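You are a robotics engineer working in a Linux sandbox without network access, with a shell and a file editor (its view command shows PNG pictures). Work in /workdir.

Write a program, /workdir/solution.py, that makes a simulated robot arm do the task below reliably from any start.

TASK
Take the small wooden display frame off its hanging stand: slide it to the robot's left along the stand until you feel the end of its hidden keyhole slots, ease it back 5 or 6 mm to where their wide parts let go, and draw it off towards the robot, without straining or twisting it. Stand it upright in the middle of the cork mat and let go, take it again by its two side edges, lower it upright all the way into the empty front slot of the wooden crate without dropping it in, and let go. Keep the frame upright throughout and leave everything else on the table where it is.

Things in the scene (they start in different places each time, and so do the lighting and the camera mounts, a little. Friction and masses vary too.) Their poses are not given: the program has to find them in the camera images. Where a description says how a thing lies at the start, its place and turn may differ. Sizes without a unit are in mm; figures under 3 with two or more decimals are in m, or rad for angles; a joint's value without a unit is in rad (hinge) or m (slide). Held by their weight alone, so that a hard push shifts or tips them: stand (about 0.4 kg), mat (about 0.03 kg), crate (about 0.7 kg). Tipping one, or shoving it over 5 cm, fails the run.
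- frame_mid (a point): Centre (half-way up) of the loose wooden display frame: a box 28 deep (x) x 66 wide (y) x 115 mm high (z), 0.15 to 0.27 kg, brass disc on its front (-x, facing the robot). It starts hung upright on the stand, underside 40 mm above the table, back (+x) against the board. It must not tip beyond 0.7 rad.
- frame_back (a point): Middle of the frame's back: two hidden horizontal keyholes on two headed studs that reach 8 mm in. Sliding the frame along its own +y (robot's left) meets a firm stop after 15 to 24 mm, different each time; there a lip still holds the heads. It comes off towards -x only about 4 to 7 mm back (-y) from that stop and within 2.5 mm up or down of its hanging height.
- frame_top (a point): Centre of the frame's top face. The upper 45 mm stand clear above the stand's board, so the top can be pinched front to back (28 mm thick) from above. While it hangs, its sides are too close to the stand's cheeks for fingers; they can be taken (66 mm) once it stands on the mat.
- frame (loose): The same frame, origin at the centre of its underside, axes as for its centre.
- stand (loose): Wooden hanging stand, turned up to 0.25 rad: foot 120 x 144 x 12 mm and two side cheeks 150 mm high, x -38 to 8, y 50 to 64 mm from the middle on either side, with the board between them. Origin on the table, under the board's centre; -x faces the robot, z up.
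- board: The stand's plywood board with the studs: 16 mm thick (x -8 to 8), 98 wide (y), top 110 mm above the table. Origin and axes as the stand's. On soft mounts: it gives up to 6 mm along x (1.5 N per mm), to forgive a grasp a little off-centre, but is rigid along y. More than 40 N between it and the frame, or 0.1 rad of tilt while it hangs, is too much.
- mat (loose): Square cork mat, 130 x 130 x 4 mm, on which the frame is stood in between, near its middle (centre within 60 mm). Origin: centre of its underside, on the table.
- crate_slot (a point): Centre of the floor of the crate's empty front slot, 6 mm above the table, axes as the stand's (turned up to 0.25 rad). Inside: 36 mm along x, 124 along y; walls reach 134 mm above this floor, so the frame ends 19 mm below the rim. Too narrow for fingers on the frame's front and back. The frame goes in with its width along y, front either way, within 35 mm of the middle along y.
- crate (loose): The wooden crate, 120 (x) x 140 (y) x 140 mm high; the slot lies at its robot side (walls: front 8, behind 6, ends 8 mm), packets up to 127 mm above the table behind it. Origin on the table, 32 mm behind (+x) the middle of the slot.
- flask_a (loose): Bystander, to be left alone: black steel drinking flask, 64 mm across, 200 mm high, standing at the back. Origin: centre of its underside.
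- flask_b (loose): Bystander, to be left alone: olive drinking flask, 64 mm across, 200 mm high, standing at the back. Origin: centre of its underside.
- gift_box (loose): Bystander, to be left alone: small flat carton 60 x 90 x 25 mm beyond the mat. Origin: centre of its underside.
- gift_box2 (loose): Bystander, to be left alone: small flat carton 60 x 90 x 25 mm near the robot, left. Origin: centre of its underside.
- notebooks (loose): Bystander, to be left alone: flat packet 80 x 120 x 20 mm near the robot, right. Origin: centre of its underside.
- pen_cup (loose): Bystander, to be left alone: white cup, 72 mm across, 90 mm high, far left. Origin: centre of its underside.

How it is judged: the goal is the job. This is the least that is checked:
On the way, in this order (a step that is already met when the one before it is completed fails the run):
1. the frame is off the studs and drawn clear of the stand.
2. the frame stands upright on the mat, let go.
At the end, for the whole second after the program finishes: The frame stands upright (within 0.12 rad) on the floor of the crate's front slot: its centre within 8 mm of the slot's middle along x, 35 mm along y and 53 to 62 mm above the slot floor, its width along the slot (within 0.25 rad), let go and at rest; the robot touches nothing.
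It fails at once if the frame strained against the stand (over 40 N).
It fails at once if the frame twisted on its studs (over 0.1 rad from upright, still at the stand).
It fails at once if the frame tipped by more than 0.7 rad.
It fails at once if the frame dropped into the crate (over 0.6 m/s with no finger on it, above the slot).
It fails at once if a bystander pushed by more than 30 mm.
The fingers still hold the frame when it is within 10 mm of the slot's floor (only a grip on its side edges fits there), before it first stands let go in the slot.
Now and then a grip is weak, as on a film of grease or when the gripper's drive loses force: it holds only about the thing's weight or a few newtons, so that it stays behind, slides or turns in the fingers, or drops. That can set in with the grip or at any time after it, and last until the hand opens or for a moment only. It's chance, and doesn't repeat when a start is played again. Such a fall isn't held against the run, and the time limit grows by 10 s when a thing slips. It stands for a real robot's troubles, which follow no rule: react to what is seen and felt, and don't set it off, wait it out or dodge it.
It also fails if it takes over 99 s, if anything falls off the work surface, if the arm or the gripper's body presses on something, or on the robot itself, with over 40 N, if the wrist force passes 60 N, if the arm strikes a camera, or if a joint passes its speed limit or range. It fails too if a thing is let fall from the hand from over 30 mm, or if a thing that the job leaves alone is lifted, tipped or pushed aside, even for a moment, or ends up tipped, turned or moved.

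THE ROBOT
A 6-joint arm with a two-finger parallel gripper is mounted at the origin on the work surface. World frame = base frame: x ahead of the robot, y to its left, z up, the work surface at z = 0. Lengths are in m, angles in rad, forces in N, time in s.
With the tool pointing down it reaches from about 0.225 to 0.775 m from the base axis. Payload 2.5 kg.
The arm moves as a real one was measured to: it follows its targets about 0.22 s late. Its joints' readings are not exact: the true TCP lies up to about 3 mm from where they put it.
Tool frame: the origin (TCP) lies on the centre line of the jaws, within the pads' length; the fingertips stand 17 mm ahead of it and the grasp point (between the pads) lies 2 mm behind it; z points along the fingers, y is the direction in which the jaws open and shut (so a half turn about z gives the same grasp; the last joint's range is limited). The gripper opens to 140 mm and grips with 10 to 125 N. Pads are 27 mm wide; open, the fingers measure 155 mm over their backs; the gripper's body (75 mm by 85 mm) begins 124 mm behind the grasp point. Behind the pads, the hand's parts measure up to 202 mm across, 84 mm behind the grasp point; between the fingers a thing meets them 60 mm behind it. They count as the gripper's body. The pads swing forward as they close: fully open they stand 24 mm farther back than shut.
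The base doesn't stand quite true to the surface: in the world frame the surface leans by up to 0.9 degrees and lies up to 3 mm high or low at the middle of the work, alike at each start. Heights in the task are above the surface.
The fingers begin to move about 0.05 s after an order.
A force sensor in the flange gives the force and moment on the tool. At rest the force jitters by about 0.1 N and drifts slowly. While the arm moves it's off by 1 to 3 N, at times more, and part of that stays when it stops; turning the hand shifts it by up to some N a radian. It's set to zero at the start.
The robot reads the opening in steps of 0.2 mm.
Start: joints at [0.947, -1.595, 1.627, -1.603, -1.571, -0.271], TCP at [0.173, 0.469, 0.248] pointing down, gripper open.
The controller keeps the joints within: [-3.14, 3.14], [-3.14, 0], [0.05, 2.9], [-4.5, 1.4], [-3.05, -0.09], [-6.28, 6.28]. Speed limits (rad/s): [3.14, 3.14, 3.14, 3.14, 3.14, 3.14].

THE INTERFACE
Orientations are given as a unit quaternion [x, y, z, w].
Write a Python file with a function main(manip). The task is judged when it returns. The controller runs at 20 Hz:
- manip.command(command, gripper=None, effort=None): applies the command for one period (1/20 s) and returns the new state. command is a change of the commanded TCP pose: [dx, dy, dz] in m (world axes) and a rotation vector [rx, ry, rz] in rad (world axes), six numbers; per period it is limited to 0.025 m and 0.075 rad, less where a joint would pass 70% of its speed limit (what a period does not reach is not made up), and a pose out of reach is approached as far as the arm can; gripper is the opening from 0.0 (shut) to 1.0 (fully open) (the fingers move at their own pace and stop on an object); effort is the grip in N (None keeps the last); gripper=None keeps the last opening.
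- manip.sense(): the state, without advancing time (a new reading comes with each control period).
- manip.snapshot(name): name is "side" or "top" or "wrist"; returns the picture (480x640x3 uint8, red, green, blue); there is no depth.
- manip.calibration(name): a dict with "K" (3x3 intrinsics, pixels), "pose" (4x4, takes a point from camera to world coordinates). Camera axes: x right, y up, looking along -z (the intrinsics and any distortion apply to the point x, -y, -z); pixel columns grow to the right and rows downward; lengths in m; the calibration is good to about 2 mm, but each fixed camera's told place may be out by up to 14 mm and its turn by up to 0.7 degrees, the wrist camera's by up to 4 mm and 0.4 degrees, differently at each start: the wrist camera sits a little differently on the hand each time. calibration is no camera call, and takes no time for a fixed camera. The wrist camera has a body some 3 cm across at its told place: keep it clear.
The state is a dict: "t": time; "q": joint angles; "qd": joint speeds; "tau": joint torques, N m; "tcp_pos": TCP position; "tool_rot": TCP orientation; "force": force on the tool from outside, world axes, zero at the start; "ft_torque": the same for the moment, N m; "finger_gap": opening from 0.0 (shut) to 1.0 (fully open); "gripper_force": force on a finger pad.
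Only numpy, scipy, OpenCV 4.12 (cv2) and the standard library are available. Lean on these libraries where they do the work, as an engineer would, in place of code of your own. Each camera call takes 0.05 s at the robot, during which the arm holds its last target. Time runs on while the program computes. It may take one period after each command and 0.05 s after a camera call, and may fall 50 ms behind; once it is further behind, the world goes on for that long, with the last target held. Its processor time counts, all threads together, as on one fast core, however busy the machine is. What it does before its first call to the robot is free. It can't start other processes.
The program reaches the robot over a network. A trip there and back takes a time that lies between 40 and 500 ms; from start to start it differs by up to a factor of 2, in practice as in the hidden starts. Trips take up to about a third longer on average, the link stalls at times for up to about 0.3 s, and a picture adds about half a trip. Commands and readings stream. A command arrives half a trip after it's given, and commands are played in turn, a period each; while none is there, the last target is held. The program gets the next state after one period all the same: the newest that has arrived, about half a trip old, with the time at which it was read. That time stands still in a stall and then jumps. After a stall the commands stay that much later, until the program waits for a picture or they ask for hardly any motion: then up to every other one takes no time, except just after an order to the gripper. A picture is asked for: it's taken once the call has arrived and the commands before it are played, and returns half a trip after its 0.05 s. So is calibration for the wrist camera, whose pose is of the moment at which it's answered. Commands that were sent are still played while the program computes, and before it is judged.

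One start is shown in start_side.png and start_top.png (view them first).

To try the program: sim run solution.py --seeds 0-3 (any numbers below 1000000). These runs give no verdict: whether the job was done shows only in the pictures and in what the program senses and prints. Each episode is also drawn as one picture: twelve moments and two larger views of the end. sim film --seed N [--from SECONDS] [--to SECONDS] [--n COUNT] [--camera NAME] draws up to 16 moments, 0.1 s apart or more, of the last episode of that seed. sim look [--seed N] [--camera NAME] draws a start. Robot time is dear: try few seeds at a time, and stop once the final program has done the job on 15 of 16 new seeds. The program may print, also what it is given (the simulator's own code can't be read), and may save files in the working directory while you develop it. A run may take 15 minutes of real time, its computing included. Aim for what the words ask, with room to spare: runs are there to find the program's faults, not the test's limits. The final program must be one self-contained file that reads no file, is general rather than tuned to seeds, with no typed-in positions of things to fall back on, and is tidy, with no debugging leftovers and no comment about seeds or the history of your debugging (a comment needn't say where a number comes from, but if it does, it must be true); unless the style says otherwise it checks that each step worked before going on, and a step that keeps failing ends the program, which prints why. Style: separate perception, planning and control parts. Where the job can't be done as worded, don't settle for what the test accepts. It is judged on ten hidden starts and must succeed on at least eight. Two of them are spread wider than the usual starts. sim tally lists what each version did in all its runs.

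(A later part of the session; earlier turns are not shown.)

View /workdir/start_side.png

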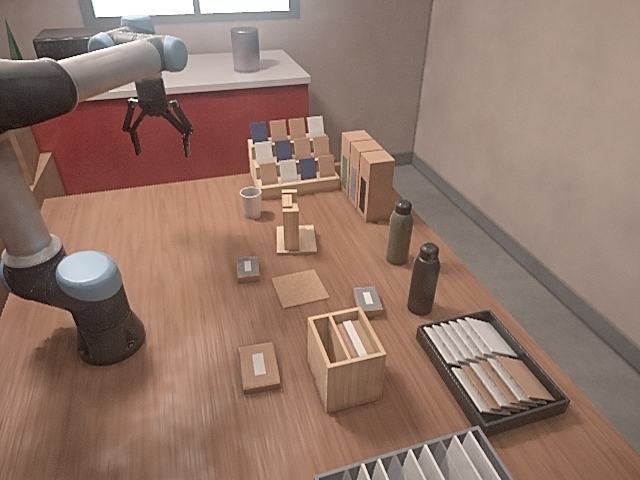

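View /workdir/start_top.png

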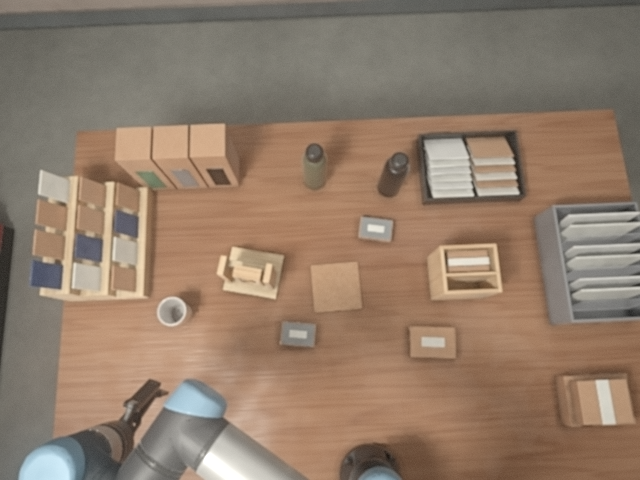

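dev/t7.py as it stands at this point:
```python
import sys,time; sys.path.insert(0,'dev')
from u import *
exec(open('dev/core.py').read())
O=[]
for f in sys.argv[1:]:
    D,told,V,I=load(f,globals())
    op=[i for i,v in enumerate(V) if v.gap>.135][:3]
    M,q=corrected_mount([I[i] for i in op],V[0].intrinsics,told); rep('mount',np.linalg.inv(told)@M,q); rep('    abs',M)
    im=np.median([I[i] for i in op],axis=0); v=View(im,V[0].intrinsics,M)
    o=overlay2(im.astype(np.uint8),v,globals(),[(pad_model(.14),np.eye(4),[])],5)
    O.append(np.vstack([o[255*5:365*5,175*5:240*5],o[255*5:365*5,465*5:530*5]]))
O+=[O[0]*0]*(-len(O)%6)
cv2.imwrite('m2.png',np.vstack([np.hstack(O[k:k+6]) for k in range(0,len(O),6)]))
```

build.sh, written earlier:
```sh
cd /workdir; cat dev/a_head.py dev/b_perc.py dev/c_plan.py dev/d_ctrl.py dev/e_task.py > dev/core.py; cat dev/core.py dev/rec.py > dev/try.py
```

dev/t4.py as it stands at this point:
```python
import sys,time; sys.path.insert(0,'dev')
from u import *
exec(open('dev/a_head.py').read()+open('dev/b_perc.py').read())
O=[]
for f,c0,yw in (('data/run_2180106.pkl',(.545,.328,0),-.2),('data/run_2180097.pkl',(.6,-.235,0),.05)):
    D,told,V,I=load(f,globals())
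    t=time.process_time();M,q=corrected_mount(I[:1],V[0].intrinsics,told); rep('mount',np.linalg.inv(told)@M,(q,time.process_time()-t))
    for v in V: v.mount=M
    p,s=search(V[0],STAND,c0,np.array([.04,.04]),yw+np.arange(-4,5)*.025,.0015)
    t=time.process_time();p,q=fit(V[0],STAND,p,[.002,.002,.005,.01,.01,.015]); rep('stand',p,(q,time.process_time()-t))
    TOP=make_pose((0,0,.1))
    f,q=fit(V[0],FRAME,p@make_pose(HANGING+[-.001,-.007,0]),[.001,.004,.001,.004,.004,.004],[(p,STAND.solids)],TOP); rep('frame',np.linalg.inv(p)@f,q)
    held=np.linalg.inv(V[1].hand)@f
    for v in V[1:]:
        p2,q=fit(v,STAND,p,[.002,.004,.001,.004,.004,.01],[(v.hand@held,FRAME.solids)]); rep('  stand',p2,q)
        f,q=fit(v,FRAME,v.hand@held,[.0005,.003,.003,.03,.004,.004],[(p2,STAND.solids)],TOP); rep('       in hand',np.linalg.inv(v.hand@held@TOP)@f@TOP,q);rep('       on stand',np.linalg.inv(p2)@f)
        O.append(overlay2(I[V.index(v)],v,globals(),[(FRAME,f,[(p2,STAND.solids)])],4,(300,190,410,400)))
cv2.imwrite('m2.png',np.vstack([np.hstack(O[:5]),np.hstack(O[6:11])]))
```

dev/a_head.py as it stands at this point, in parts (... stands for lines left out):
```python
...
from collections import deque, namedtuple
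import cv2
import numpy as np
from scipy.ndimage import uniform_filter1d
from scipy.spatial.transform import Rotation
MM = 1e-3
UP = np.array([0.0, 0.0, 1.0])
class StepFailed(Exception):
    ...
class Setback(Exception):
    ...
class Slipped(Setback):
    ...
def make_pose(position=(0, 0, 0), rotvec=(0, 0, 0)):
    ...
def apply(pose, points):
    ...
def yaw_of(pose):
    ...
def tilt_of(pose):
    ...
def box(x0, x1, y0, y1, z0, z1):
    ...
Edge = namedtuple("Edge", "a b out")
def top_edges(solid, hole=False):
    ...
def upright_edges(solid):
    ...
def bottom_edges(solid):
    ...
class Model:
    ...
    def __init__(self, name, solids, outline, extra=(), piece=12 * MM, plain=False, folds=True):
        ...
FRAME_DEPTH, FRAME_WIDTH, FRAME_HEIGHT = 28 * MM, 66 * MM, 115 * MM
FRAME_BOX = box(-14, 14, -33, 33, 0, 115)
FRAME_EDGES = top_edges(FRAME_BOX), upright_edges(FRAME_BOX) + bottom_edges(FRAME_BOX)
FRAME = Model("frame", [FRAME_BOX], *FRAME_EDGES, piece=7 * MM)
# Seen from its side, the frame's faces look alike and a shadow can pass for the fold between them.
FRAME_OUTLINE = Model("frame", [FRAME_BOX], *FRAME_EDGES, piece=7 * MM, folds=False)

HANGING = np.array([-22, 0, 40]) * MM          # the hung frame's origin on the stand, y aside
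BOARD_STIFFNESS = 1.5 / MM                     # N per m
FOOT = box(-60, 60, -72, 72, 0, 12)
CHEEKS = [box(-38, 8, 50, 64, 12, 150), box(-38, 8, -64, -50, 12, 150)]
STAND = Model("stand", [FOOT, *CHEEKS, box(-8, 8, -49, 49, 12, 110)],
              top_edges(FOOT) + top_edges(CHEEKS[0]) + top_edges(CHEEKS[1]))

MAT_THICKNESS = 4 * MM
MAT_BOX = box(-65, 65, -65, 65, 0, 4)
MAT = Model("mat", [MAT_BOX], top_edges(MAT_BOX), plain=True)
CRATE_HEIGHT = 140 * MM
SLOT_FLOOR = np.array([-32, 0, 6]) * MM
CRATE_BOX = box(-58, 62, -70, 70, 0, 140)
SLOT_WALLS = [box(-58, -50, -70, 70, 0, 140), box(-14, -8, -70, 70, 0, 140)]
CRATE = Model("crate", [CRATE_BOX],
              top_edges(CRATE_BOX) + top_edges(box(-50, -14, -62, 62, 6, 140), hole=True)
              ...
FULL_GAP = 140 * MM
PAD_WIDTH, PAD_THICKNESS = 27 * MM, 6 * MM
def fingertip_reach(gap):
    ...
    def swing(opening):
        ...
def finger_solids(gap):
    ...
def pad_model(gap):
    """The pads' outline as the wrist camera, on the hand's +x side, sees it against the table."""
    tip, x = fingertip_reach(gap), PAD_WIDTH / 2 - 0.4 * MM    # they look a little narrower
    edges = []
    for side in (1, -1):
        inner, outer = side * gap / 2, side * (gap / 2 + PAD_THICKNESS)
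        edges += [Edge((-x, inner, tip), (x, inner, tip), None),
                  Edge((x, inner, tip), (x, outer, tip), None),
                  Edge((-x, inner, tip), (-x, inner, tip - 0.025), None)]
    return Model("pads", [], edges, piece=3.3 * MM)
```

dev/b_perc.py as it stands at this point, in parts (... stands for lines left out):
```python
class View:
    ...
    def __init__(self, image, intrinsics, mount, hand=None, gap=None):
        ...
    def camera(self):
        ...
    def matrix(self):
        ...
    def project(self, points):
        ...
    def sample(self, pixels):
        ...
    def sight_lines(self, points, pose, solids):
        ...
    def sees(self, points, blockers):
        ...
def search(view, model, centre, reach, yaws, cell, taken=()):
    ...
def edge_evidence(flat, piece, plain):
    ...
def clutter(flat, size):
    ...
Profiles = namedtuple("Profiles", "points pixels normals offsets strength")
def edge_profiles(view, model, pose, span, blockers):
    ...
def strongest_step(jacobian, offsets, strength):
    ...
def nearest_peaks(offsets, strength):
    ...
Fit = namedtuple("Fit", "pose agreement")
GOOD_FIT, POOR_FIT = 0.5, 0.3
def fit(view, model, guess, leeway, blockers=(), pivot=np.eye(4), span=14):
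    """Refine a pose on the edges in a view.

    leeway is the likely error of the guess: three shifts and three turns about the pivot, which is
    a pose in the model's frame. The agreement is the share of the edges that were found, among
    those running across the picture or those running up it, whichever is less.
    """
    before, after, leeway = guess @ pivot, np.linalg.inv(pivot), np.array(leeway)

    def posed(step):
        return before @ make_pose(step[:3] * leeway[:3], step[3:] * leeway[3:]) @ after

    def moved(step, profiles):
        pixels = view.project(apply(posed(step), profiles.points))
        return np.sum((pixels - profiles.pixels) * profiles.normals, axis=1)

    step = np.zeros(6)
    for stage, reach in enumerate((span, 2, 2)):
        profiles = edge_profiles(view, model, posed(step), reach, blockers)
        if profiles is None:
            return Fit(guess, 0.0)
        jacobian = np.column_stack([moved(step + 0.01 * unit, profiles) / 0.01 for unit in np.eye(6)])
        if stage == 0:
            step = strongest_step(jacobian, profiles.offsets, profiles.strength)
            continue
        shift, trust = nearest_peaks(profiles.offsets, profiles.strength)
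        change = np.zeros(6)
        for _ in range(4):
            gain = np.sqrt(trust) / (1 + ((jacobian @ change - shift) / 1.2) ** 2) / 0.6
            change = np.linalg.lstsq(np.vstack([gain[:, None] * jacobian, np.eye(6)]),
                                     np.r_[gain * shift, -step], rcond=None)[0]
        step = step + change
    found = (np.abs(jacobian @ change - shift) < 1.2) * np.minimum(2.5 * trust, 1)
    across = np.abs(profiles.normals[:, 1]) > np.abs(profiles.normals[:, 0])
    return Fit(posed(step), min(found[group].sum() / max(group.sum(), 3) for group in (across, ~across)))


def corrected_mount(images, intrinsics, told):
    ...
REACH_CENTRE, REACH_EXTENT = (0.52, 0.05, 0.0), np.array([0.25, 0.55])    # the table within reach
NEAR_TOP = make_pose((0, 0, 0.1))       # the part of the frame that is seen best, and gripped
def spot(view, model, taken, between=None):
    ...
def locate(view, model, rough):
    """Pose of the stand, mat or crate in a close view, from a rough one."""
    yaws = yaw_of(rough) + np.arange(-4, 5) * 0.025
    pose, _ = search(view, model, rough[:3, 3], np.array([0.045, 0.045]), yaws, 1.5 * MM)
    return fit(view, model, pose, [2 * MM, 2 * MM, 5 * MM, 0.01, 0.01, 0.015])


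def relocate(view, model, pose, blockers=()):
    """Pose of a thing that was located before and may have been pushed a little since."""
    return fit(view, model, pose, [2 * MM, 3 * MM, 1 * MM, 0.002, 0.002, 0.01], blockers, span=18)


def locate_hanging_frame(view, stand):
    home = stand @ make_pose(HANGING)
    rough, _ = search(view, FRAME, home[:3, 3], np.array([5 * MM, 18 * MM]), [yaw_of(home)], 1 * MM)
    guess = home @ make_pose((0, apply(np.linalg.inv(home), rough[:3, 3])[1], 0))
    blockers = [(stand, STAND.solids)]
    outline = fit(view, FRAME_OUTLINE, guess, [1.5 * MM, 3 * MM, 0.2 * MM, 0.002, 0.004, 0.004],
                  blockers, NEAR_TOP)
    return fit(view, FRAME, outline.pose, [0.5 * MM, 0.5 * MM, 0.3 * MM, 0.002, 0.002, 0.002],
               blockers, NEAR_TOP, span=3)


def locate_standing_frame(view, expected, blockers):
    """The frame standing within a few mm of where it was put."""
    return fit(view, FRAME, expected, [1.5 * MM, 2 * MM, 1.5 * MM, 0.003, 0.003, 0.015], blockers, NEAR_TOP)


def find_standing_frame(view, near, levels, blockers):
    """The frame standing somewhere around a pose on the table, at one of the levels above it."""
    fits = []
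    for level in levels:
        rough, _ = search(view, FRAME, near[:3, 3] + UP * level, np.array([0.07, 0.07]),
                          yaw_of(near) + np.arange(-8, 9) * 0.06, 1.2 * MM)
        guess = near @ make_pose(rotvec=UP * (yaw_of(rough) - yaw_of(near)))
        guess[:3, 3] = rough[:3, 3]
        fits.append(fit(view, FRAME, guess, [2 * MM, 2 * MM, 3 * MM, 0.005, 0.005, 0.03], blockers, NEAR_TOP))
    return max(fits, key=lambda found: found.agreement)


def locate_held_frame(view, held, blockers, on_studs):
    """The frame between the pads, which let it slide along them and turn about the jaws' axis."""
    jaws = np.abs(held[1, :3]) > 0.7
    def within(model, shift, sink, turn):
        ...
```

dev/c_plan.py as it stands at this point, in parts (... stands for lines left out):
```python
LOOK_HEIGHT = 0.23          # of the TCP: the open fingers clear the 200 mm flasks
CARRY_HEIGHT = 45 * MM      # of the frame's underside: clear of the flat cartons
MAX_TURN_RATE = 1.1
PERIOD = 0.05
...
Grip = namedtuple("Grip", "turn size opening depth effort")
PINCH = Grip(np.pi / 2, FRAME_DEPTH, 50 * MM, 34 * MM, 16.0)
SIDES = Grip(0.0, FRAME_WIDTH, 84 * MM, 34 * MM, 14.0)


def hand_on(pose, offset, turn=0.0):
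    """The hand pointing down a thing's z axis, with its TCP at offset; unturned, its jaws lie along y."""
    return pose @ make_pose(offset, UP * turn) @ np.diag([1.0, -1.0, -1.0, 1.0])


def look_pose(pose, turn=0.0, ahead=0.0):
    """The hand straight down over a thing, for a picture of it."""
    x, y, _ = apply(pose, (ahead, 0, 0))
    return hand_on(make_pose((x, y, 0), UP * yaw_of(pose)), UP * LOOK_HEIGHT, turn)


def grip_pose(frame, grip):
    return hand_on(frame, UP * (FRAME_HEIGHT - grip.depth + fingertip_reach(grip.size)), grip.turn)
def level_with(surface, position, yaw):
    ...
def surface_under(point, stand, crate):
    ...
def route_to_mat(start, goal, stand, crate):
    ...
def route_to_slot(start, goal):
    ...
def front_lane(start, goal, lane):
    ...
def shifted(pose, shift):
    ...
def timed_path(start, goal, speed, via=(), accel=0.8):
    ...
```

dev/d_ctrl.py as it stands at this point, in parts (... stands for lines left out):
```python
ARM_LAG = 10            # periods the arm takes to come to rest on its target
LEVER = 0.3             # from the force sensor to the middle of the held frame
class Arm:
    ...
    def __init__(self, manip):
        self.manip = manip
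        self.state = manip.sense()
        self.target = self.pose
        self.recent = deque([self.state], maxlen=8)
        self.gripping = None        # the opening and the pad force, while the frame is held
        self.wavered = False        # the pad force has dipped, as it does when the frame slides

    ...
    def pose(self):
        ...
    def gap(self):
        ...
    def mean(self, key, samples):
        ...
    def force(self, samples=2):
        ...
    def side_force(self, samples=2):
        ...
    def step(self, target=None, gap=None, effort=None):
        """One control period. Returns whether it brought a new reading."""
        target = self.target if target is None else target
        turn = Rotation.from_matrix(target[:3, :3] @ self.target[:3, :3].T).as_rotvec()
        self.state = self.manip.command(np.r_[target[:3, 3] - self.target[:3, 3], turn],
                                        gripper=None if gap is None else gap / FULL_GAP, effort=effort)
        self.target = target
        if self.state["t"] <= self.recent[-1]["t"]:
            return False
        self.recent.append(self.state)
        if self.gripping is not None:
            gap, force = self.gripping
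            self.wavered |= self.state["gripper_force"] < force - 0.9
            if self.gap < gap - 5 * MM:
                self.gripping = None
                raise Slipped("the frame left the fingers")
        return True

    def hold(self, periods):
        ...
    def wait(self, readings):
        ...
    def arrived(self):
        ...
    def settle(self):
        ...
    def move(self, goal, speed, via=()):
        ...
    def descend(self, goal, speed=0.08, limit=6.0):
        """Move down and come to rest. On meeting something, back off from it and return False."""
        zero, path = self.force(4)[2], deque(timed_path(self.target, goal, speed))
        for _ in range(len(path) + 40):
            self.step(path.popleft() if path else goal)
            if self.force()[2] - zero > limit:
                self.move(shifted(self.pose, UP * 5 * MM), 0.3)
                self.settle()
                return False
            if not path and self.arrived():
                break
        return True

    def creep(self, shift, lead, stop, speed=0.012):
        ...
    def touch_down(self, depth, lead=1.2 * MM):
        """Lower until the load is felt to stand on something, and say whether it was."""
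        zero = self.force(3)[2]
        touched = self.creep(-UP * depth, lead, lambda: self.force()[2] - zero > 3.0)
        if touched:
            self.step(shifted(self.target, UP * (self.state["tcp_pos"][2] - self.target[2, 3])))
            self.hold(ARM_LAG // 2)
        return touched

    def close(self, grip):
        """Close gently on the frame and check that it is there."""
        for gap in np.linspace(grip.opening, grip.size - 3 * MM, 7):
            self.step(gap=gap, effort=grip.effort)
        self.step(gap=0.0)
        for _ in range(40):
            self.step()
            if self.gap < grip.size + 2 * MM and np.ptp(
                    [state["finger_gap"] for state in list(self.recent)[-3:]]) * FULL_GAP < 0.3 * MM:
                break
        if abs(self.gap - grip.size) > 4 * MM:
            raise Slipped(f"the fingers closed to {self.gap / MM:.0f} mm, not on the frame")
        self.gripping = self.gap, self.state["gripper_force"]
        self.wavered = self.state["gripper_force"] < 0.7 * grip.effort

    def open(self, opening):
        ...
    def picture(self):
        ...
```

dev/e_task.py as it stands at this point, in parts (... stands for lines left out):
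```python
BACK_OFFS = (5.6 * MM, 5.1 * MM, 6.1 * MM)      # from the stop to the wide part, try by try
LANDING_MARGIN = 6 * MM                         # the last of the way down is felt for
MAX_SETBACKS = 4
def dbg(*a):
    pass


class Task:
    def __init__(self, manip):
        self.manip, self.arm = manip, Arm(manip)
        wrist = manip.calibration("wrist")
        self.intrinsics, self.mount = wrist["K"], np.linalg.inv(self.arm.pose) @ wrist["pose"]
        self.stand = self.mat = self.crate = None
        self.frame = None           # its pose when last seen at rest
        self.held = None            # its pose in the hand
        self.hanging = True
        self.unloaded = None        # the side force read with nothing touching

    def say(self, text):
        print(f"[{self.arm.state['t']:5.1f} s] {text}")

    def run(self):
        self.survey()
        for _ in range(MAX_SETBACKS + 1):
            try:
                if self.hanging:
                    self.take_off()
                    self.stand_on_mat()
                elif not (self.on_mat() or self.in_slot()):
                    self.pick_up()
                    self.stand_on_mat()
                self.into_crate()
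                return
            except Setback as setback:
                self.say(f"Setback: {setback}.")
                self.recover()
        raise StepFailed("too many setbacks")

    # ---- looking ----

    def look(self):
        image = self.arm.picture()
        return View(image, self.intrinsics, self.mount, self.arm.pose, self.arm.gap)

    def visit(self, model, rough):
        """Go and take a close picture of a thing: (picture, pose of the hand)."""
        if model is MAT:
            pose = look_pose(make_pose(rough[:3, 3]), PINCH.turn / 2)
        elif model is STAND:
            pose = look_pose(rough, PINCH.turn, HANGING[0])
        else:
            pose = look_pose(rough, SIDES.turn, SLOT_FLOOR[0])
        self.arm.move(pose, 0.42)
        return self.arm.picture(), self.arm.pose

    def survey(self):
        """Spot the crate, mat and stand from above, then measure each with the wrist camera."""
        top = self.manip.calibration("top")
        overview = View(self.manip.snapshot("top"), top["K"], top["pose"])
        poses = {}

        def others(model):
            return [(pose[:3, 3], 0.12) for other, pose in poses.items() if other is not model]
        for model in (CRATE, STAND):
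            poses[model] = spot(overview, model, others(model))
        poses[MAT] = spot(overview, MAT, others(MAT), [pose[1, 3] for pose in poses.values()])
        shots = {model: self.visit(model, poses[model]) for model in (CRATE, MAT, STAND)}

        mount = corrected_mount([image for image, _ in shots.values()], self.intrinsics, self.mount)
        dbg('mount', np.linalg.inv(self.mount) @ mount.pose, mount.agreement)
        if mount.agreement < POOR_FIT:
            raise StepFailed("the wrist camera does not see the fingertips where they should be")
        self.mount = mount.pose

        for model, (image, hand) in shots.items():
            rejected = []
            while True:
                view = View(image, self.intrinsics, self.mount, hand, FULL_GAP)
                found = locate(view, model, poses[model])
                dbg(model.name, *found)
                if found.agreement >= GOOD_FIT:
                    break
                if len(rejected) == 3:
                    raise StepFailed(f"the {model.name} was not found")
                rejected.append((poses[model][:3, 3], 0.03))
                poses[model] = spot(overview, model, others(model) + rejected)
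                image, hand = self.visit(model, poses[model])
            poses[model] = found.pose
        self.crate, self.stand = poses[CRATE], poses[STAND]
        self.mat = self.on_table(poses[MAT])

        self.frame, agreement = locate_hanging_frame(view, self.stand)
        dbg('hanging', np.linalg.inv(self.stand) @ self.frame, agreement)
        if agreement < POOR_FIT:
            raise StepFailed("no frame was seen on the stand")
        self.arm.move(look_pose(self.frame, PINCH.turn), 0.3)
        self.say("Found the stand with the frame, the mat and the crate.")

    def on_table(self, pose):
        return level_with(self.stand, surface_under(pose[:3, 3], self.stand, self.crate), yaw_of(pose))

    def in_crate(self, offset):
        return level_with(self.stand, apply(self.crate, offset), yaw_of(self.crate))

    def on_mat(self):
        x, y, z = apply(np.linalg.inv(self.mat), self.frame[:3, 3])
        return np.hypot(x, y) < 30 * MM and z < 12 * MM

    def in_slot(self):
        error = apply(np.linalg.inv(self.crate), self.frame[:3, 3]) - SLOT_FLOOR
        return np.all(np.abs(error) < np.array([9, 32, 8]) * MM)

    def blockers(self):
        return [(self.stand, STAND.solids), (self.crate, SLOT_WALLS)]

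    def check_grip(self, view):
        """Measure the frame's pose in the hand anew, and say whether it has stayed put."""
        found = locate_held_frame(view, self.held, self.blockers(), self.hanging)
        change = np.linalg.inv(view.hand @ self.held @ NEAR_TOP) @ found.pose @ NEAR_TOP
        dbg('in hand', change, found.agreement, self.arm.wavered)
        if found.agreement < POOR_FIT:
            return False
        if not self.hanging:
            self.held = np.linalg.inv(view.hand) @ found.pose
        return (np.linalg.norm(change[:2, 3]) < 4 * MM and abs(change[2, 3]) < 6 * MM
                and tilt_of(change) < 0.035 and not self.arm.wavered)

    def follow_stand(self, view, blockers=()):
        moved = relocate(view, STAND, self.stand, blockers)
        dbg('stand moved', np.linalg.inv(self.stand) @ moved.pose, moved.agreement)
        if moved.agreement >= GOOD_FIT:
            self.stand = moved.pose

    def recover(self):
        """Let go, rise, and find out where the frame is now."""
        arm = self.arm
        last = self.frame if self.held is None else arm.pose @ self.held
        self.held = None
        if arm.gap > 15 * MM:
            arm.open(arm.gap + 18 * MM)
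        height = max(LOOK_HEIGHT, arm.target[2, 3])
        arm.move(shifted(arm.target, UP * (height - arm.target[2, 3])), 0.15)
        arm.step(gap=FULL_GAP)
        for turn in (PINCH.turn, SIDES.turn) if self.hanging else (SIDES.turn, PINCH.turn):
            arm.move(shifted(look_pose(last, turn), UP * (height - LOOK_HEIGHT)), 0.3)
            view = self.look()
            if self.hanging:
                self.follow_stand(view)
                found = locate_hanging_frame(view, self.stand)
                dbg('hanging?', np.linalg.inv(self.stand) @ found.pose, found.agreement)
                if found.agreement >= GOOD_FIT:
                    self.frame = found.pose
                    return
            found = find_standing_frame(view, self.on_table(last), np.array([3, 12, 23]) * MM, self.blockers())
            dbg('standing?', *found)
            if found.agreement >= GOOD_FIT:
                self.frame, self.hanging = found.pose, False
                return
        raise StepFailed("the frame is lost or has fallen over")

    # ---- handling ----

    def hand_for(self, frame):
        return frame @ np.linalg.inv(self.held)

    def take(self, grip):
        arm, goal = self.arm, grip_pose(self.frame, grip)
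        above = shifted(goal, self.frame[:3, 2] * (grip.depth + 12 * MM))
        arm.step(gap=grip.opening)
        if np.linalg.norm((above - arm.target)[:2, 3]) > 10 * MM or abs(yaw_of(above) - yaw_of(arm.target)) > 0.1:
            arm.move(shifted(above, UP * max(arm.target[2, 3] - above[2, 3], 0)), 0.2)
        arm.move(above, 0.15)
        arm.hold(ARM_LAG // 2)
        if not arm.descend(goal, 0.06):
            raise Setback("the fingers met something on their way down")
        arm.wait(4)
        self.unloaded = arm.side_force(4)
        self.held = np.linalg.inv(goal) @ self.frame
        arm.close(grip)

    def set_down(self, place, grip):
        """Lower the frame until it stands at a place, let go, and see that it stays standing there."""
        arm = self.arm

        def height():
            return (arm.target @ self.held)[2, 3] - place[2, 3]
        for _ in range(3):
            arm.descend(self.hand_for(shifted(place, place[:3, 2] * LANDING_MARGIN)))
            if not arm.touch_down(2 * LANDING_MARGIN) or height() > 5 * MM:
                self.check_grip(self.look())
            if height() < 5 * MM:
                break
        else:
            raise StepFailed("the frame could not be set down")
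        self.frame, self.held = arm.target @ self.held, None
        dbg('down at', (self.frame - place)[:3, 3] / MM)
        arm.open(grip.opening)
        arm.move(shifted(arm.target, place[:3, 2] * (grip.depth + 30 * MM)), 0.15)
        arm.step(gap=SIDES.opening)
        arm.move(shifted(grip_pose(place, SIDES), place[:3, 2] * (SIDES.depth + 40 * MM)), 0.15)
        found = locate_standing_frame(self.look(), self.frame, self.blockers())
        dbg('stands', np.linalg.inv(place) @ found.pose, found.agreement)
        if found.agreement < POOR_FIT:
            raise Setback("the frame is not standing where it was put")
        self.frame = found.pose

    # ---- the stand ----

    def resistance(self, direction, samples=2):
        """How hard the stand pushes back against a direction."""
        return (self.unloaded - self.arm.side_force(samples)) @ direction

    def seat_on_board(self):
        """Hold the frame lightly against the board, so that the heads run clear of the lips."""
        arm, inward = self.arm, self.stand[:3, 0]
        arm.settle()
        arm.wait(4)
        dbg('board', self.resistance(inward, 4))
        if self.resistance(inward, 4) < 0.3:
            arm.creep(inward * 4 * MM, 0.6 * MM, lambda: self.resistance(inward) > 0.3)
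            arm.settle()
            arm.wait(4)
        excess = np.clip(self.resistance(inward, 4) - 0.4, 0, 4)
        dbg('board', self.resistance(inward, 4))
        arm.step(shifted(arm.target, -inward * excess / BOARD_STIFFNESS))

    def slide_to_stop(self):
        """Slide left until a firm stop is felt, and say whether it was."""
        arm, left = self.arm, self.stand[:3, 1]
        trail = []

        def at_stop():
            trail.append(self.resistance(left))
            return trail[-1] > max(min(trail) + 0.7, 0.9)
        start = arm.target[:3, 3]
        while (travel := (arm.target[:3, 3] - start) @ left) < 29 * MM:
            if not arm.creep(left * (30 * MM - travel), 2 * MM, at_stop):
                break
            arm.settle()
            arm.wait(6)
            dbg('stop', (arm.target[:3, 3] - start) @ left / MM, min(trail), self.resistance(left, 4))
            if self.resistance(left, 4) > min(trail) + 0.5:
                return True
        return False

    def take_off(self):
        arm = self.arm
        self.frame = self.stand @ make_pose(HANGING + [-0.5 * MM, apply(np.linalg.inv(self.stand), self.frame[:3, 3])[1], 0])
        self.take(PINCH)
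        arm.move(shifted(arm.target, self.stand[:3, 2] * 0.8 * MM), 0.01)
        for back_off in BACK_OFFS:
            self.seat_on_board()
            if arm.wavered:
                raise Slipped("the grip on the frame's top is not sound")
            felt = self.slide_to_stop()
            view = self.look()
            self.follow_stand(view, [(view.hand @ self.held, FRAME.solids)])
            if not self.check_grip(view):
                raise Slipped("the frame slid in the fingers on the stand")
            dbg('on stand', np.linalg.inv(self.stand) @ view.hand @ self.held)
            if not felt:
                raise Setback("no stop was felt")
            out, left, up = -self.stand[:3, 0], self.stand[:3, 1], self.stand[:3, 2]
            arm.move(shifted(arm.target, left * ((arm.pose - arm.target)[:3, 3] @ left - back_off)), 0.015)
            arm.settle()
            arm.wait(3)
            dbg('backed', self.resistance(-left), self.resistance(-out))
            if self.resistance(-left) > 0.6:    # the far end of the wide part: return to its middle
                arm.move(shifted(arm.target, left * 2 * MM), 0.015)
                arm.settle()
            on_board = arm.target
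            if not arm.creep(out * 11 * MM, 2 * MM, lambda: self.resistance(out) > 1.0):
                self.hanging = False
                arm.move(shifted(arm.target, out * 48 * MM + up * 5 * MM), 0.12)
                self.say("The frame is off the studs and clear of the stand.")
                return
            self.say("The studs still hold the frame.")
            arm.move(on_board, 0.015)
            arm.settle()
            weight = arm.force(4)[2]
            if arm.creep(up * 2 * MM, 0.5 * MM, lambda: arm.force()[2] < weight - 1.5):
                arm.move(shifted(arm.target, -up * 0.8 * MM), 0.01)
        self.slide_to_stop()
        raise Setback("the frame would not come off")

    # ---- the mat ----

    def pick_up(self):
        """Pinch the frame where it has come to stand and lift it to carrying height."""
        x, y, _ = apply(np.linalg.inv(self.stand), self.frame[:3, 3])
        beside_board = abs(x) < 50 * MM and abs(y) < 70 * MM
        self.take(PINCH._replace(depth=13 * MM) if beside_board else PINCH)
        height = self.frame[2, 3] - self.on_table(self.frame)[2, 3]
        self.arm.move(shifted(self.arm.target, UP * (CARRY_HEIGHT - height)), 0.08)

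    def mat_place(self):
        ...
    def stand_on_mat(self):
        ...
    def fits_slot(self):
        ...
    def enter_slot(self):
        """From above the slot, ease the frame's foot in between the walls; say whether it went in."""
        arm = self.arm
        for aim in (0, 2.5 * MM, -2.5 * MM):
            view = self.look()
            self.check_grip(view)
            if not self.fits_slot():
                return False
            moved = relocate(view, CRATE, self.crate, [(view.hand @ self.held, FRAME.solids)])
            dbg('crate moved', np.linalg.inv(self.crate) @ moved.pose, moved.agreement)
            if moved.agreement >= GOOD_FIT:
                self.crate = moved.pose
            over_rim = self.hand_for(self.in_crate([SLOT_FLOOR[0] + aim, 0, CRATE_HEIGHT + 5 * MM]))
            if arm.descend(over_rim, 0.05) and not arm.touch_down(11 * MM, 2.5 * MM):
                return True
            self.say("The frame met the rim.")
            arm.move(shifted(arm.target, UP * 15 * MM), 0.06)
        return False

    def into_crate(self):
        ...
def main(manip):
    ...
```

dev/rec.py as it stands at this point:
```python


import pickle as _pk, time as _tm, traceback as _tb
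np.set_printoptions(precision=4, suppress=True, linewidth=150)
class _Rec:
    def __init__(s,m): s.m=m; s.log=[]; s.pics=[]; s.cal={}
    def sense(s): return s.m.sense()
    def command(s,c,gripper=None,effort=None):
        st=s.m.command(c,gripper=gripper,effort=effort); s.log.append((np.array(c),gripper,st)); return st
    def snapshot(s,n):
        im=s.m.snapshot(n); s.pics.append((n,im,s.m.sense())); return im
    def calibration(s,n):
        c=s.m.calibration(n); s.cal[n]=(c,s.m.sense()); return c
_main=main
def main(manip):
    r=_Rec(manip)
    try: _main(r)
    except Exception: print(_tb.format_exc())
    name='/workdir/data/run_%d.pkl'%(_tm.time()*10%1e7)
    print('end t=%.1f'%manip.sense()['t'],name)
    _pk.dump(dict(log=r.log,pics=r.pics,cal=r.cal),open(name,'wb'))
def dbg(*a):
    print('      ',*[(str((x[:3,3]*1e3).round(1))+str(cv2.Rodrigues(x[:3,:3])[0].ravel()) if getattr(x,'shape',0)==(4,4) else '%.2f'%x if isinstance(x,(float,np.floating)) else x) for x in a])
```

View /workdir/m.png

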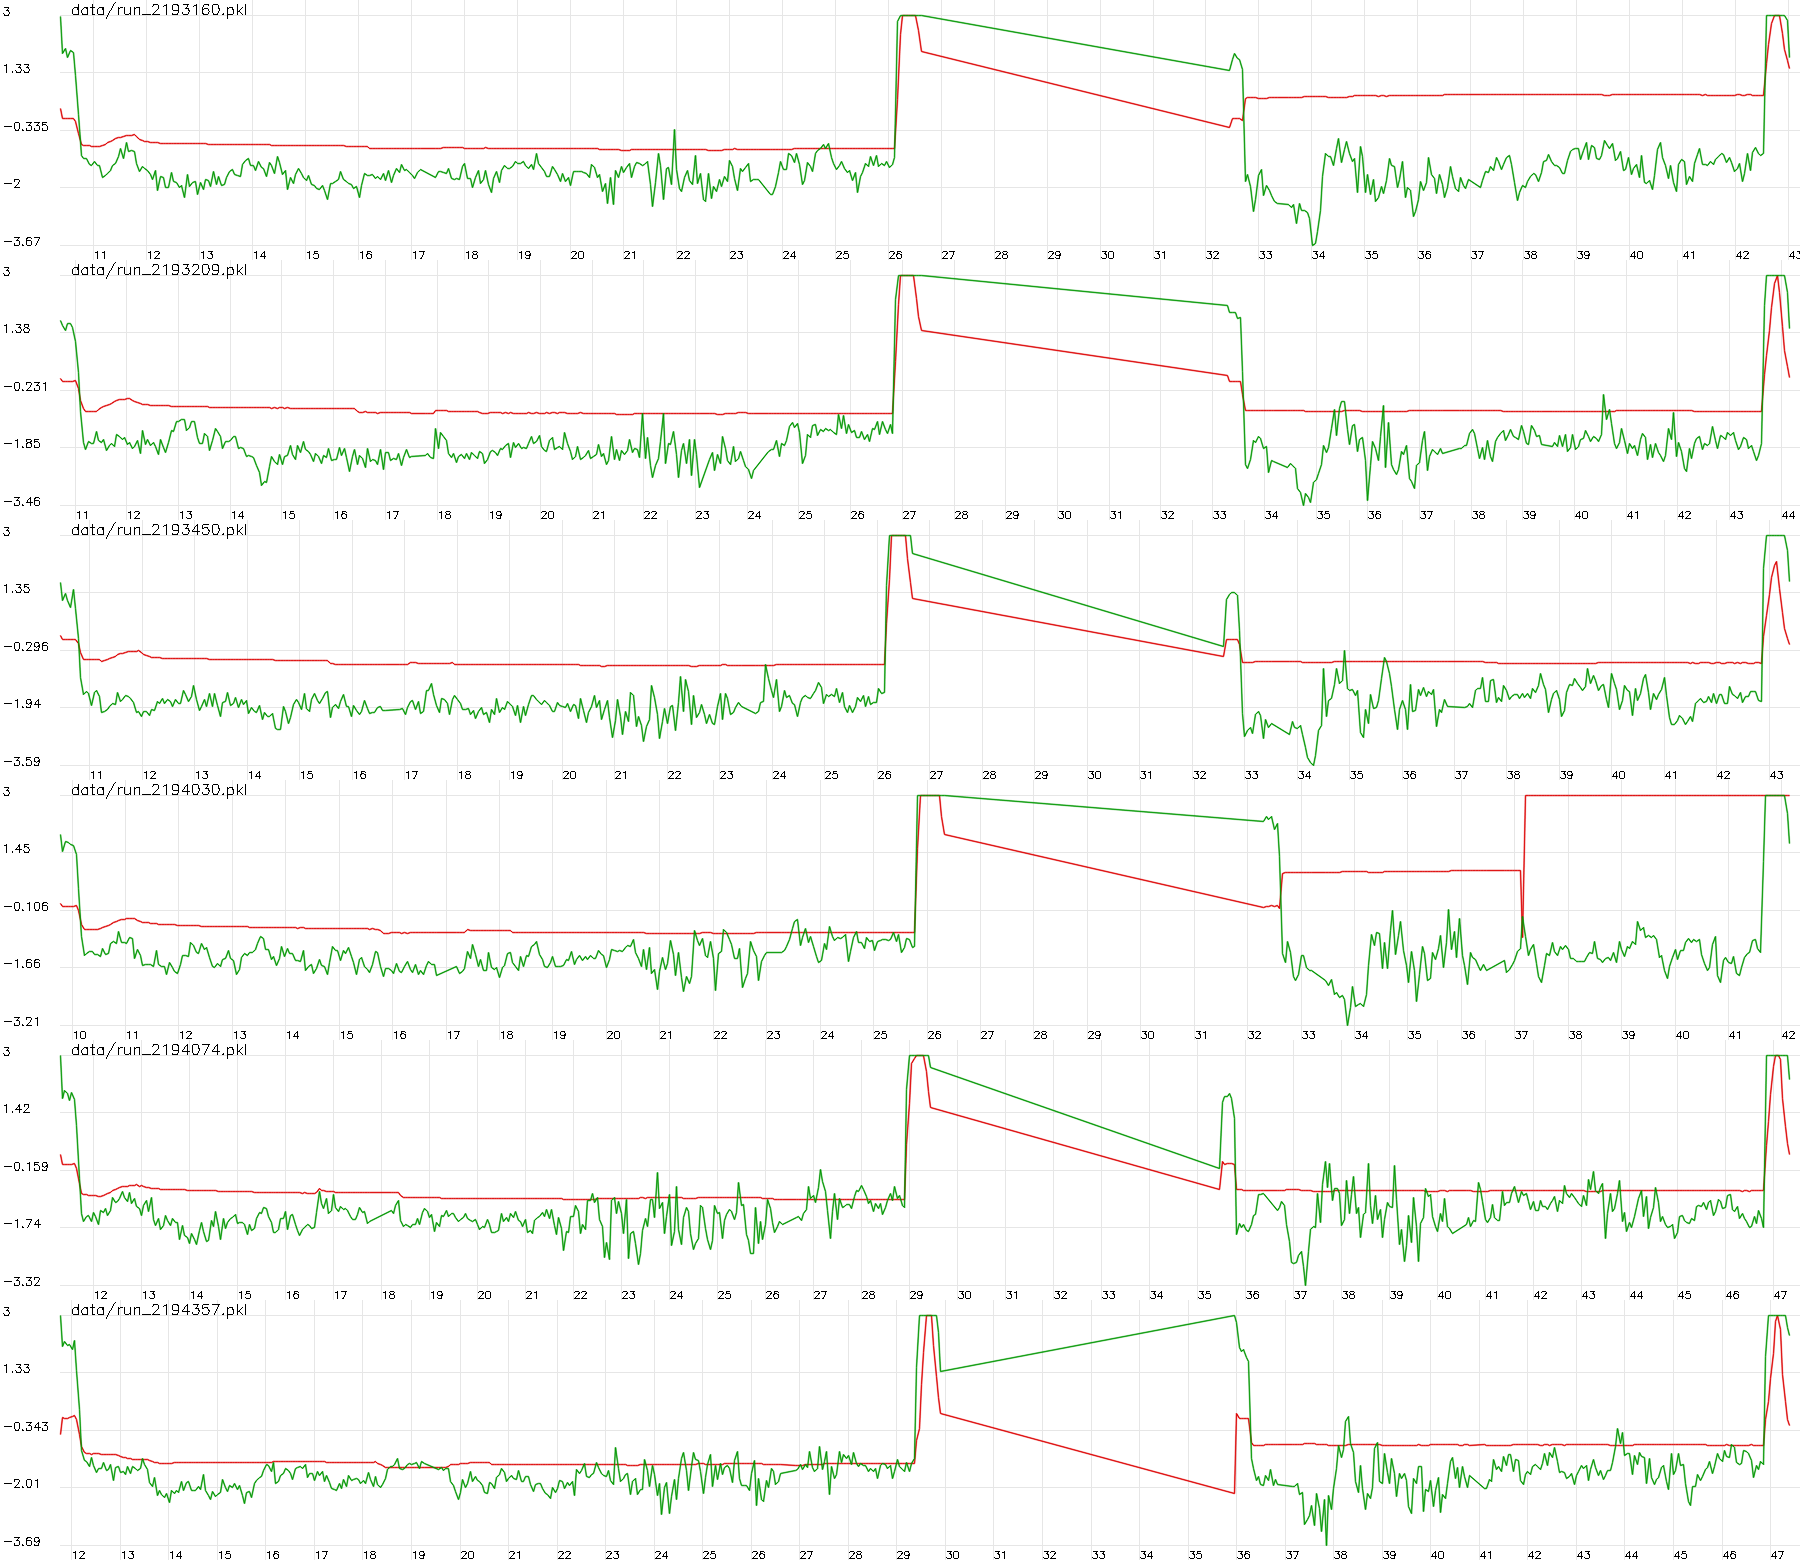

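```bash
cd /workdir; python3 - <<'E'
def sub(s,a,b):
    assert a in s,a
    return s.replace(a,b)
s=open('dev/a_head.py').read()
s=sub(s,"tip, x = fingertip_reach(gap), PAD_WIDTH / 2 - 0.4 * MM    # they look a little narrower","bevel = 0.6 * MM        # it mirrors the table, so the pads look that much smaller\n    tip, x = fingertip_reach(gap) - bevel, PAD_WIDTH / 2 - bevel")
s=sub(s,"inner, outer = side * gap / 2,","inner, outer = side * (gap / 2 + bevel),")
s=sub(s,"piece=3.3 * MM","piece=4 * MM")
s=sub(s,"BOARD_STIFFNESS =","SLIDE_ROOM = 17 * MM                           # from the middle until the frame would meet a cheek\nBOARD_STIFFNESS =")
open('dev/a_head.py','w').write(s)

s=open('dev/b_perc.py').read()
s=sub(s,"np.abs(profiles.normals[:, 1]) > np.abs(profiles.normals[:, 0])","np.abs(profiles.normals[:, 1]) > 0.6")
a=s.index("def relocate");b=s.index("def locate_standing_frame")
s=s[:a]+'''def relocate(view, model, pose, blockers=()):
    """Pose of a thing that was located before and may have been pushed since."""
    found = fit(view, model, pose, [2 * MM, 3 * MM, 1 * MM, 0.002, 0.002, 0.01], blockers, span=18)
    if found.agreement < GOOD_FIT:
        found = locate(view, model, pose)
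    return found.pose if found.agreement >= GOOD_FIT else pose


def hanging_guess(view, stand):
    home = stand @ make_pose(HANGING)
    rough, _ = search(view, FRAME, home[:3, 3], np.array([5 * MM, 19 * MM]), [yaw_of(home)], 1 * MM)
    return home @ make_pose((0, apply(np.linalg.inv(home), rough[:3, 3])[1], 0))


def locate_hanging_frame(view, stand):
    """The frame as it hangs at the start, seen from its side."""
    blockers = [(stand, STAND.solids)]
    outline = fit(view, FRAME_OUTLINE, hanging_guess(view, stand),
                  [1.5 * MM, 3 * MM, 0.2 * MM, 0.002, 0.004, 0.004], blockers, NEAR_TOP)
    return fit(view, FRAME, outline.pose, [0.5 * MM, 0.5 * MM, 0.3 * MM, 0.002, 0.002, 0.002],
               blockers, NEAR_TOP, span=3)


def locate_disturbed_frame(view, stand):
    """The frame on its studs after a slip, perhaps sunk and askew, seen from the front."""
    guess = hanging_guess(view, stand) @ make_pose((-1 * MM, 0, -1 * MM))
    return fit(view, FRAME, guess, [0.7 * MM, 3 * MM, 2.5 * MM, 0.04, 0.008, 0.004],
               [(stand, STAND.solids)], NEAR_TOP)


'''+s[b:]
open('dev/b_perc.py','w').write(s)

s=open('dev/c_plan.py').read()
s=sub(s,'''def look_pose(pose, turn=0.0, ahead=0.0):
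    """The hand straight down over a thing, for a picture of it."""
    x, y, _ = apply(pose, (ahead, 0, 0))''','''def look_pose(pose, turn, ahead=0.0, left=0.0):
    """The hand straight down over a point of a thing, for a picture of it."""
    x, y, _ = apply(pose, (ahead, left, 0))''')
open('dev/c_plan.py','w').write(s)

s=open('dev/d_ctrl.py').read()
s=sub(s,"the pad force has dipped, as it does when the frame slides\n","the pad force has changed, as it does when the frame slides\n        self.zero = {\"force\": np.zeros(3), \"ft_torque\": np.zeros(3)}\n")
a=s.index("    def mean(");b=s.index("    def step(")
s=s[:a]+'''    def reading(self, key, samples):
        return np.mean([state[key] for state in list(self.recent)[-samples:]], axis=0) - self.zero[key]

    def tare(self):
        """Take the present reading, at rest and touching nothing, as zero."""
        self.wait(4)
        self.zero = {key: zero + self.reading(key, 4) for key, zero in self.zero.items()}

    def lift_force(self, samples=2):
        """The upward force on the hand."""
        return self.reading("force", samples)[2]

    def resistance(self, direction, samples=2):
        """The force against a level direction, from the moment, which is read far more steadily."""
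        return -np.cross(self.reading("ft_torque", samples), self.target[:3, 2]) @ direction / LEVER

'''+s[b:]
s=sub(s,'self.state["gripper_force"] < force - 0.9','abs(self.state["gripper_force"] - force) > 0.8')
s=sub(s,"zero, path = self.force(4)[2], ","zero, path = min(self.lift_force(4), 2.0), ")
s=sub(s,"zero = self.force(3)[2]","zero = min(self.lift_force(3), 2.0)")
s=s.replace("self.force()[2] - zero","self.lift_force() - zero")
s=sub(s,'''        if abs(self.gap - grip.size) > 4 * MM:''','''        self.wait(2)
        if abs(self.gap - grip.size) > 4 * MM:''')
open('dev/d_ctrl.py','w').write(s)

s=open('dev/e_task.py').read()
s=sub(s,"        self.unloaded = None        # the side force read with nothing touching\n","        self.start_y = None         # where it hung on the stand at first\n        self.disturbed = False      # it has slipped or been let go on the stand since\n")
s=sub(s,'''        self.arm.move(look_pose(self.frame, PINCH.turn), 0.3)
''','''        self.start_y = self.along_stand(self.frame)
        self.arm.move(look_pose(self.frame, PINCH.turn), 0.3)
''')
s=sub(s,'''    def on_mat(self):''','''    def along_stand(self, frame):
        return apply(np.linalg.inv(self.stand), frame[:3, 3])[1]

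    def on_mat(self):''')
a=s.index("    def follow_stand");b=s.index("    # ---- handling")
s=s[:a]+'''    def recover(self):
        """Let go, rise, and find out where the frame is now."""
        arm = self.arm
        last = self.frame if self.held is None else arm.pose @ self.held
        self.held = None
        if arm.gripping is not None:
            arm.open(arm.gap + 18 * MM)
        rise = UP * max(arm.target[2, 3] - LOOK_HEIGHT, 0)
        arm.move(shifted(arm.target, UP * max(LOOK_HEIGHT - arm.target[2, 3], 0)), 0.15)
        arm.step(gap=FULL_GAP)
        if self.hanging:
            arm.move(look_pose(self.stand, PINCH.turn, -0.13, -0.05), 0.3)
            view = self.look()
            self.stand = relocate(view, STAND, self.stand)
            found = locate_disturbed_frame(view, self.stand)
            dbg('hanging?', np.linalg.inv(self.stand) @ found.pose, found.agreement)
            if found.agreement >= GOOD_FIT:
                self.frame, self.disturbed = found.pose, True
                return
        for turn in (SIDES.turn, PINCH.turn):
            arm.move(shifted(look_pose(last, turn), rise), 0.3)
            found = find_standing_frame(self.look(), self.on_table(last), np.array([3, 12, 23]) * MM,
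                                        self.blockers())
            dbg('standing?', *found)
            if found.agreement >= GOOD_FIT:
                self.frame, self.hanging = found.pose, False
                return
        raise StepFailed("the frame is lost or has fallen over")

'''+s[b:]
s=sub(s,'''        arm.wait(4)
        self.unloaded = arm.side_force(4)
''','''        arm.tare()
''')
a=s.index("    def resistance");b=s.index("    # ---- the mat")
s=s[:a]+'''    def take_weight(self):
        """Pinch the hanging frame, upright, and lift it just off its studs."""
        arm, up = self.arm, self.stand[:3, 2]
        seen = np.linalg.inv(self.stand) @ self.frame
        askew = np.arcsin(seen[2, 1]) if abs(seen[2, 1]) > 0.025 else 0.0
        middle = make_pose(UP * FRAME_HEIGHT / 2)
        upright = self.stand @ make_pose((HANGING[0] - 0.5 * MM, (seen @ middle)[1, 3], seen[2, 3]))
        self.frame = upright @ middle @ make_pose(rotvec=(askew, 0, 0)) @ np.linalg.inv(middle)
        self.take(PINCH)
        arm.move(shifted(self.hand_for(upright), up * 0.8 * MM), 0.01)
        arm.settle()

    def centre_on_studs(self):
        """Feel for the lower and the upper end of the frame's play, and go midway between them."""
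        arm, up = self.arm, self.stand[:3, 2]
        arm.wait(4)
        carried, sag = min(arm.lift_force(4), -1.5), arm.target[2, 3] - arm.pose[2, 3]
        ends = []
        for shift, reached in ((-6 * MM, lambda: arm.lift_force() > carried + 2.0),
                               (11 * MM, lambda: arm.lift_force() < carried - 1.6)):
            arm.creep(up * shift, 0.9 * MM, reached)
            ends.append(arm.pose[2, 3])
            arm.settle()
        dbg('play', (ends[1] - ends[0]) / MM, carried, sag / MM)
        arm.move(shifted(arm.target, up * (np.mean(ends) + sag - arm.target[2, 3])), 0.015)
        arm.settle()

    def seat_on_board(self):
        """Hold the frame lightly against the board, so that the heads run clear of the lips."""
        arm, inward = self.arm, self.stand[:3, 0]
        arm.wait(4)
        dbg('board', arm.resistance(inward, 4))
        if arm.resistance(inward, 4) < 0.3:
            arm.creep(inward * 4 * MM, 0.6 * MM, lambda: arm.resistance(inward) > 0.3)
            arm.settle()
            arm.wait(4)
        excess = np.clip(arm.resistance(inward, 4) - 0.4, 0, 4)
        arm.step(shifted(arm.target, -inward * excess / BOARD_STIFFNESS))

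    def slide_to_stop(self):
        """Slide left until a firm stop is felt or the grip gives, and say whether it was the stop."""
        arm, left = self.arm, self.stand[:3, 1]
        for _ in range(3):
            room = SLIDE_ROOM + 1 * MM - self.along_stand(arm.target @ self.held)
            if room < 1 * MM or arm.wavered or not arm.creep(
                    left * room, 2 * MM, lambda: arm.wavered or arm.resistance(left) > 0.7):
                break
            arm.settle()
            arm.wait(6)
            dbg('stop', (self.along_stand(arm.target @ self.held) - self.start_y) / MM, arm.resistance(left, 4))
            if arm.resistance(left, 4) > 0.5:
                return True
        return False

    def draw_off(self, back_off):
        """Ease back from the stop and draw the frame towards the robot; say whether it came."""
        arm, out, left = self.arm, -self.stand[:3, 0], self.stand[:3, 1]
        arm.move(shifted(arm.target, left * ((arm.pose - arm.target)[:3, 3] @ left - back_off)), 0.015)
        arm.settle()
        arm.wait(3)
        dbg('backed', arm.resistance(-left), arm.resistance(-out))
        if arm.resistance(-left) > 0.6:         # the far end of the wide part: return to its middle
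            arm.move(shifted(arm.target, left * 2 * MM), 0.015)
            arm.settle()
        on_board = arm.target

        def held_back():
            still_on_studs = (arm.target - on_board)[:3, 3] @ out < 6 * MM
            return arm.resistance(out) > 1.0 or (arm.wavered and still_on_studs)
        if not arm.creep(out * 11 * MM, 2 * MM, held_back):
            return True
        arm.move(on_board, 0.015)
        arm.settle()
        return False

    def take_off(self):
        arm = self.arm
        self.take_weight()
        for back_off in BACK_OFFS:
            if self.disturbed and not arm.wavered:
                self.centre_on_studs()
            self.seat_on_board()
            felt = self.slide_to_stop()
            view = self.look()
            self.stand = relocate(view, STAND, self.stand, [(view.hand @ self.held, FRAME.solids)])
            dbg('on stand', np.linalg.inv(self.stand) @ view.hand @ self.held)
            if not self.check_grip(view):
                raise Slipped("the frame slid in the fingers on the stand")
            if not felt or self.along_stand(view.hand @ self.held) < self.start_y + 12 * MM:
                self.say("That was not the end of the slots.")
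            elif self.draw_off(back_off):
                self.hanging = False
                arm.move(shifted(arm.target, self.stand[:3, :3] @ [-48 * MM, 0, 5 * MM]), 0.12)
                self.say("The frame is off the studs and clear of the stand.")
                return
            elif arm.wavered:
                raise Slipped("the frame slid in the fingers on the stand")
            else:
                self.say("The studs still hold the frame.")
            self.disturbed = True
        self.slide_to_stop()
        arm.open(PINCH.opening)
        raise StepFailed("the frame would not come off its studs")

'''+s[b:]
s=sub(s,'''        self.arm.move(shifted(self.arm.target, UP * (CARRY_HEIGHT - height)), 0.08)
''','''        if self.arm.creep(UP * 4 * MM, 1.5 * MM, lambda: self.arm.lift_force() < -4.5):
            self.arm.touch_down(6 * MM)
            self.hanging = True
            raise Setback("the frame is caught on the stand")
        self.arm.move(shifted(self.arm.target, UP * (CARRY_HEIGHT - height - 4 * MM)), 0.08)
''')
a=s.index("            moved = relocate(view, CRATE");b=s.index("            over_rim =")
s=s[:a]+"            self.crate = relocate(view, CRATE, self.crate, [(view.hand @ self.held, FRAME.solids)])\n"+s[b:]
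open('dev/e_task.py','w').write(s)

# test wrapper: saves as it goes, and can make the fingers let go for a fault test
s=open('dev/rec.py').read()
s=sub(s,'''        st=s.m.command(c''','''        st=s.m.sense()
        if gripper==0.0: s.grips+=1; s.t0=st['t']; s.p0=st['tcp_pos'].copy()
        elif gripper is not None: s.weak=None
        for f in FAULTS:
            if not f.get('done') and f['grip']==s.grips and st['gripper_force']>8 and f['when'](st['tcp_pos']-s.p0,st['t']-s.t0):
                f['done']=1; gripper=st['finger_gap']+f.get('gap',1.0)/140; s.weak=f['n']; print('   INJECT',st['t'])
        if s.weak is not None:
            s.weak-=1
            if s.weak<0: gripper=0.0; s.weak=None
        st=s.m.command(c''')
s=sub(s,"s.cal={}\n","s.cal={}; s.grips=0; s.weak=None\n")
s=sub(s,"class _Rec","FAULTS=[]\nclass _Rec")
open('dev/rec.py','w').write(s)
E
sh dev/build.sh; python3 dev/t7.py data/run_2189*.pkl data/run_219*.pkl | grep mount
cp dev/try.py dev/f1.py; echo "FAULTS=[dict(grip=1,when=lambda d,t:np.hypot(*d[:2])>.0185,n=8)]" >> dev/f1.py; sim run dev/f1.py --seeds 11; sim run dev/try.py --seeds 10
```

```text
mount [ 0.9  1.1 -0.6] [0.0012 0.0031 0.0072] 1.0
mount [-1.6  1.2 -2.6] [ 0.0008  0.0012 -0.0025] 1.0
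mount [-1.5 -2.5  0.7] [-0.0014  0.0016  0.0022] 0.7374259829521179
mount [ 0.1  1.  -0.9] [ 0.0004 -0.0007 -0.0026] 1.0
mount [1.4 1.5 2.2] [ 0.0011 -0.0024 -0.005 ] 1.0
mount [ 0.3 -0.4 -2.9] [-0.0001  0.0013  0.0028] 1.0
mount [-2.4  0.7 -1.4] [0.0001 0.0029 0.0028] 1.0
mount [-0.9  1.7 -0.1] [0.0009 0.0012 0.0011] 1.0
mount [ 0.3  2.4 -1.1] [0.0014 0.0023 0.0042] 1.0
mount [ 3.   0.4 -2.2] [ 0.0006 -0.0004  0.0036] 1.0
mount [-0.2 -1.3 -3.3] [-0.0005  0.0013  0.0033] 0.9928038120269775
seed 11: ran (62.31 s, 0.7 s of it while the program computed)
  peaks (forces smoothed over 0.04 s; joint_speed as a share of its limit): {'wrist_N': 11.28, 'joint_speed': 0.47}
  printed:
           mount [-1.9  2.9  2.4][0.001  0.0022 0.0027] 1.00
           crate [ 435.7 -340.5    5.7][-0.0011  0.0041 -0.1782] 0.89
           mat [477.7  24.3  -2.4][ 0.0001 -0.002  -0.1486] 1.00
           stand [434.1 210.6   1.8][-0.0101 -0.0055 -0.2259] 0.96
           hanging [-21.4 -10.7  39.9][-0.0005 -0.0167  0.002 ] 0.85
    [  8.1 s] Found the stand with the frame, the mat and the crate.
           board -0.04
       INJECT 15.75
           stop 21.14 0.22
           on stand [-21.9  10.4  41.1][-0.003   0.0003  0.0004]
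           in hand [-0.9  1.5 -0.7][-0.0001 -0.0013  0.0019] 0.67 True
    [ 17.0 s] Setback: the frame slid in the fingers on the stand.
           hanging? [-22.9   7.9  40.8][-0.0221  0.0013 -0.0012] 0.74
           play 4.85 -1.50 0.43
           board -0.23
           stop 24.45 1.43
           on stand [-23.   11.9  44.1][-0.0024  0.0006  0.0038]
           in hand [-0.8  2.5 -0.9][-0.     -0.0064  0.0014] 0.67 False
           backed 0.05 0.23
    [ 36.4 s] The frame is off the studs and clear of the stand.
           in hand [-0.4  0.7 -4.5][-0.0213 -0.0026  0.0007] 0.72 False
           down at [-0.0301  0.0401 -0.3644]
           stands [ 0.6  0.4 -1. ][0.0002 0.0035 0.0013] 1.00
    [ 45.6 s] The frame stands on the mat.
           in hand [0.4 0.1 0.1][-0.0019  0.0025 -0.0006] 0.93 False
           in hand [0.2 0.  0.4][-0.0005 -0.0008  0.0015] 0.64 False
           down at [-0.0301  0.0401  0.8414]
           stands [2.9 0.5 1.1][-0.0001  0.0001  0.0007] 1.00
    [ 60.9 s] The frame stands in the crate's front slot.
    end t=60.9 /workdir/data/run_2197312.pkl
seed 11 drawn, picture: /workdir/pics/film_19_11.png
1 run
seed 10: ran (48.33 s, 0.84 s of it while the program computed)
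  peaks (forces smoothed over 0.04 s; joint_speed as a share of its limit): {'wrist_N': 12.92, 'joint_speed': 0.37}
  printed:
           mount [1.4 1.5 2.2][ 0.001  -0.0024 -0.0052] 1.00
           crate [ 595.2 -344.5    5.4][-0.0054  0.0018  0.176 ] 0.97
           mat [423.  -43.6  -1.4][-0.0025 -0.0026 -0.137 ] 1.00
           stand [624.9 241.8   2.3][-0.0155 -0.0034 -0.1702] 0.87
           hanging [-23.1  -6.9  40. ][-0.0011 -0.0036 -0.002 ] 0.76
    [  8.7 s] Found the stand with the frame, the mat and the crate.
           board -0.38
           stop 20.40 1.41
           on stand [-22.3  12.   40.7][-0.0067  0.0011  0.0019]
           in hand [-0.4 -0.3 -1.6][ 0.0002 -0.0019 -0.0005] 0.82 False
           backed 0.10 0.17
    [ 22.0 s] The frame is off the studs and clear of the stand.
           in hand [-0.2 -1.1 -3.5][ 0.0088 -0.0033 -0.0014] 0.86 False
           down at [-0.0214  0.0586 -1.1754]
           stands [ 0.2  0.9 -1.5][-0.      0.0022 -0.003 ] 0.82
    [ 31.6 s] The frame stands on the mat.
           in hand [0.2 0.3 0.1][-0.001   0.0012 -0.001 ] 0.93 False
           in hand [0.5 0.4 1.4][-0.0009  0.0022 -0.001 ] 0.91 False
           down at [-0.0214  0.0586  0.8324]
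           stands [0.4 0.2 1.5][-0.     -0.      0.0002] 0.98
    [ 46.9 s] The frame stands in the crate's front slot.
    end t=46.9 /workdir/data/run_2198000.pkl
seed 10 drawn, picture: /workdir/pics/film_20_10.png
1 run
```

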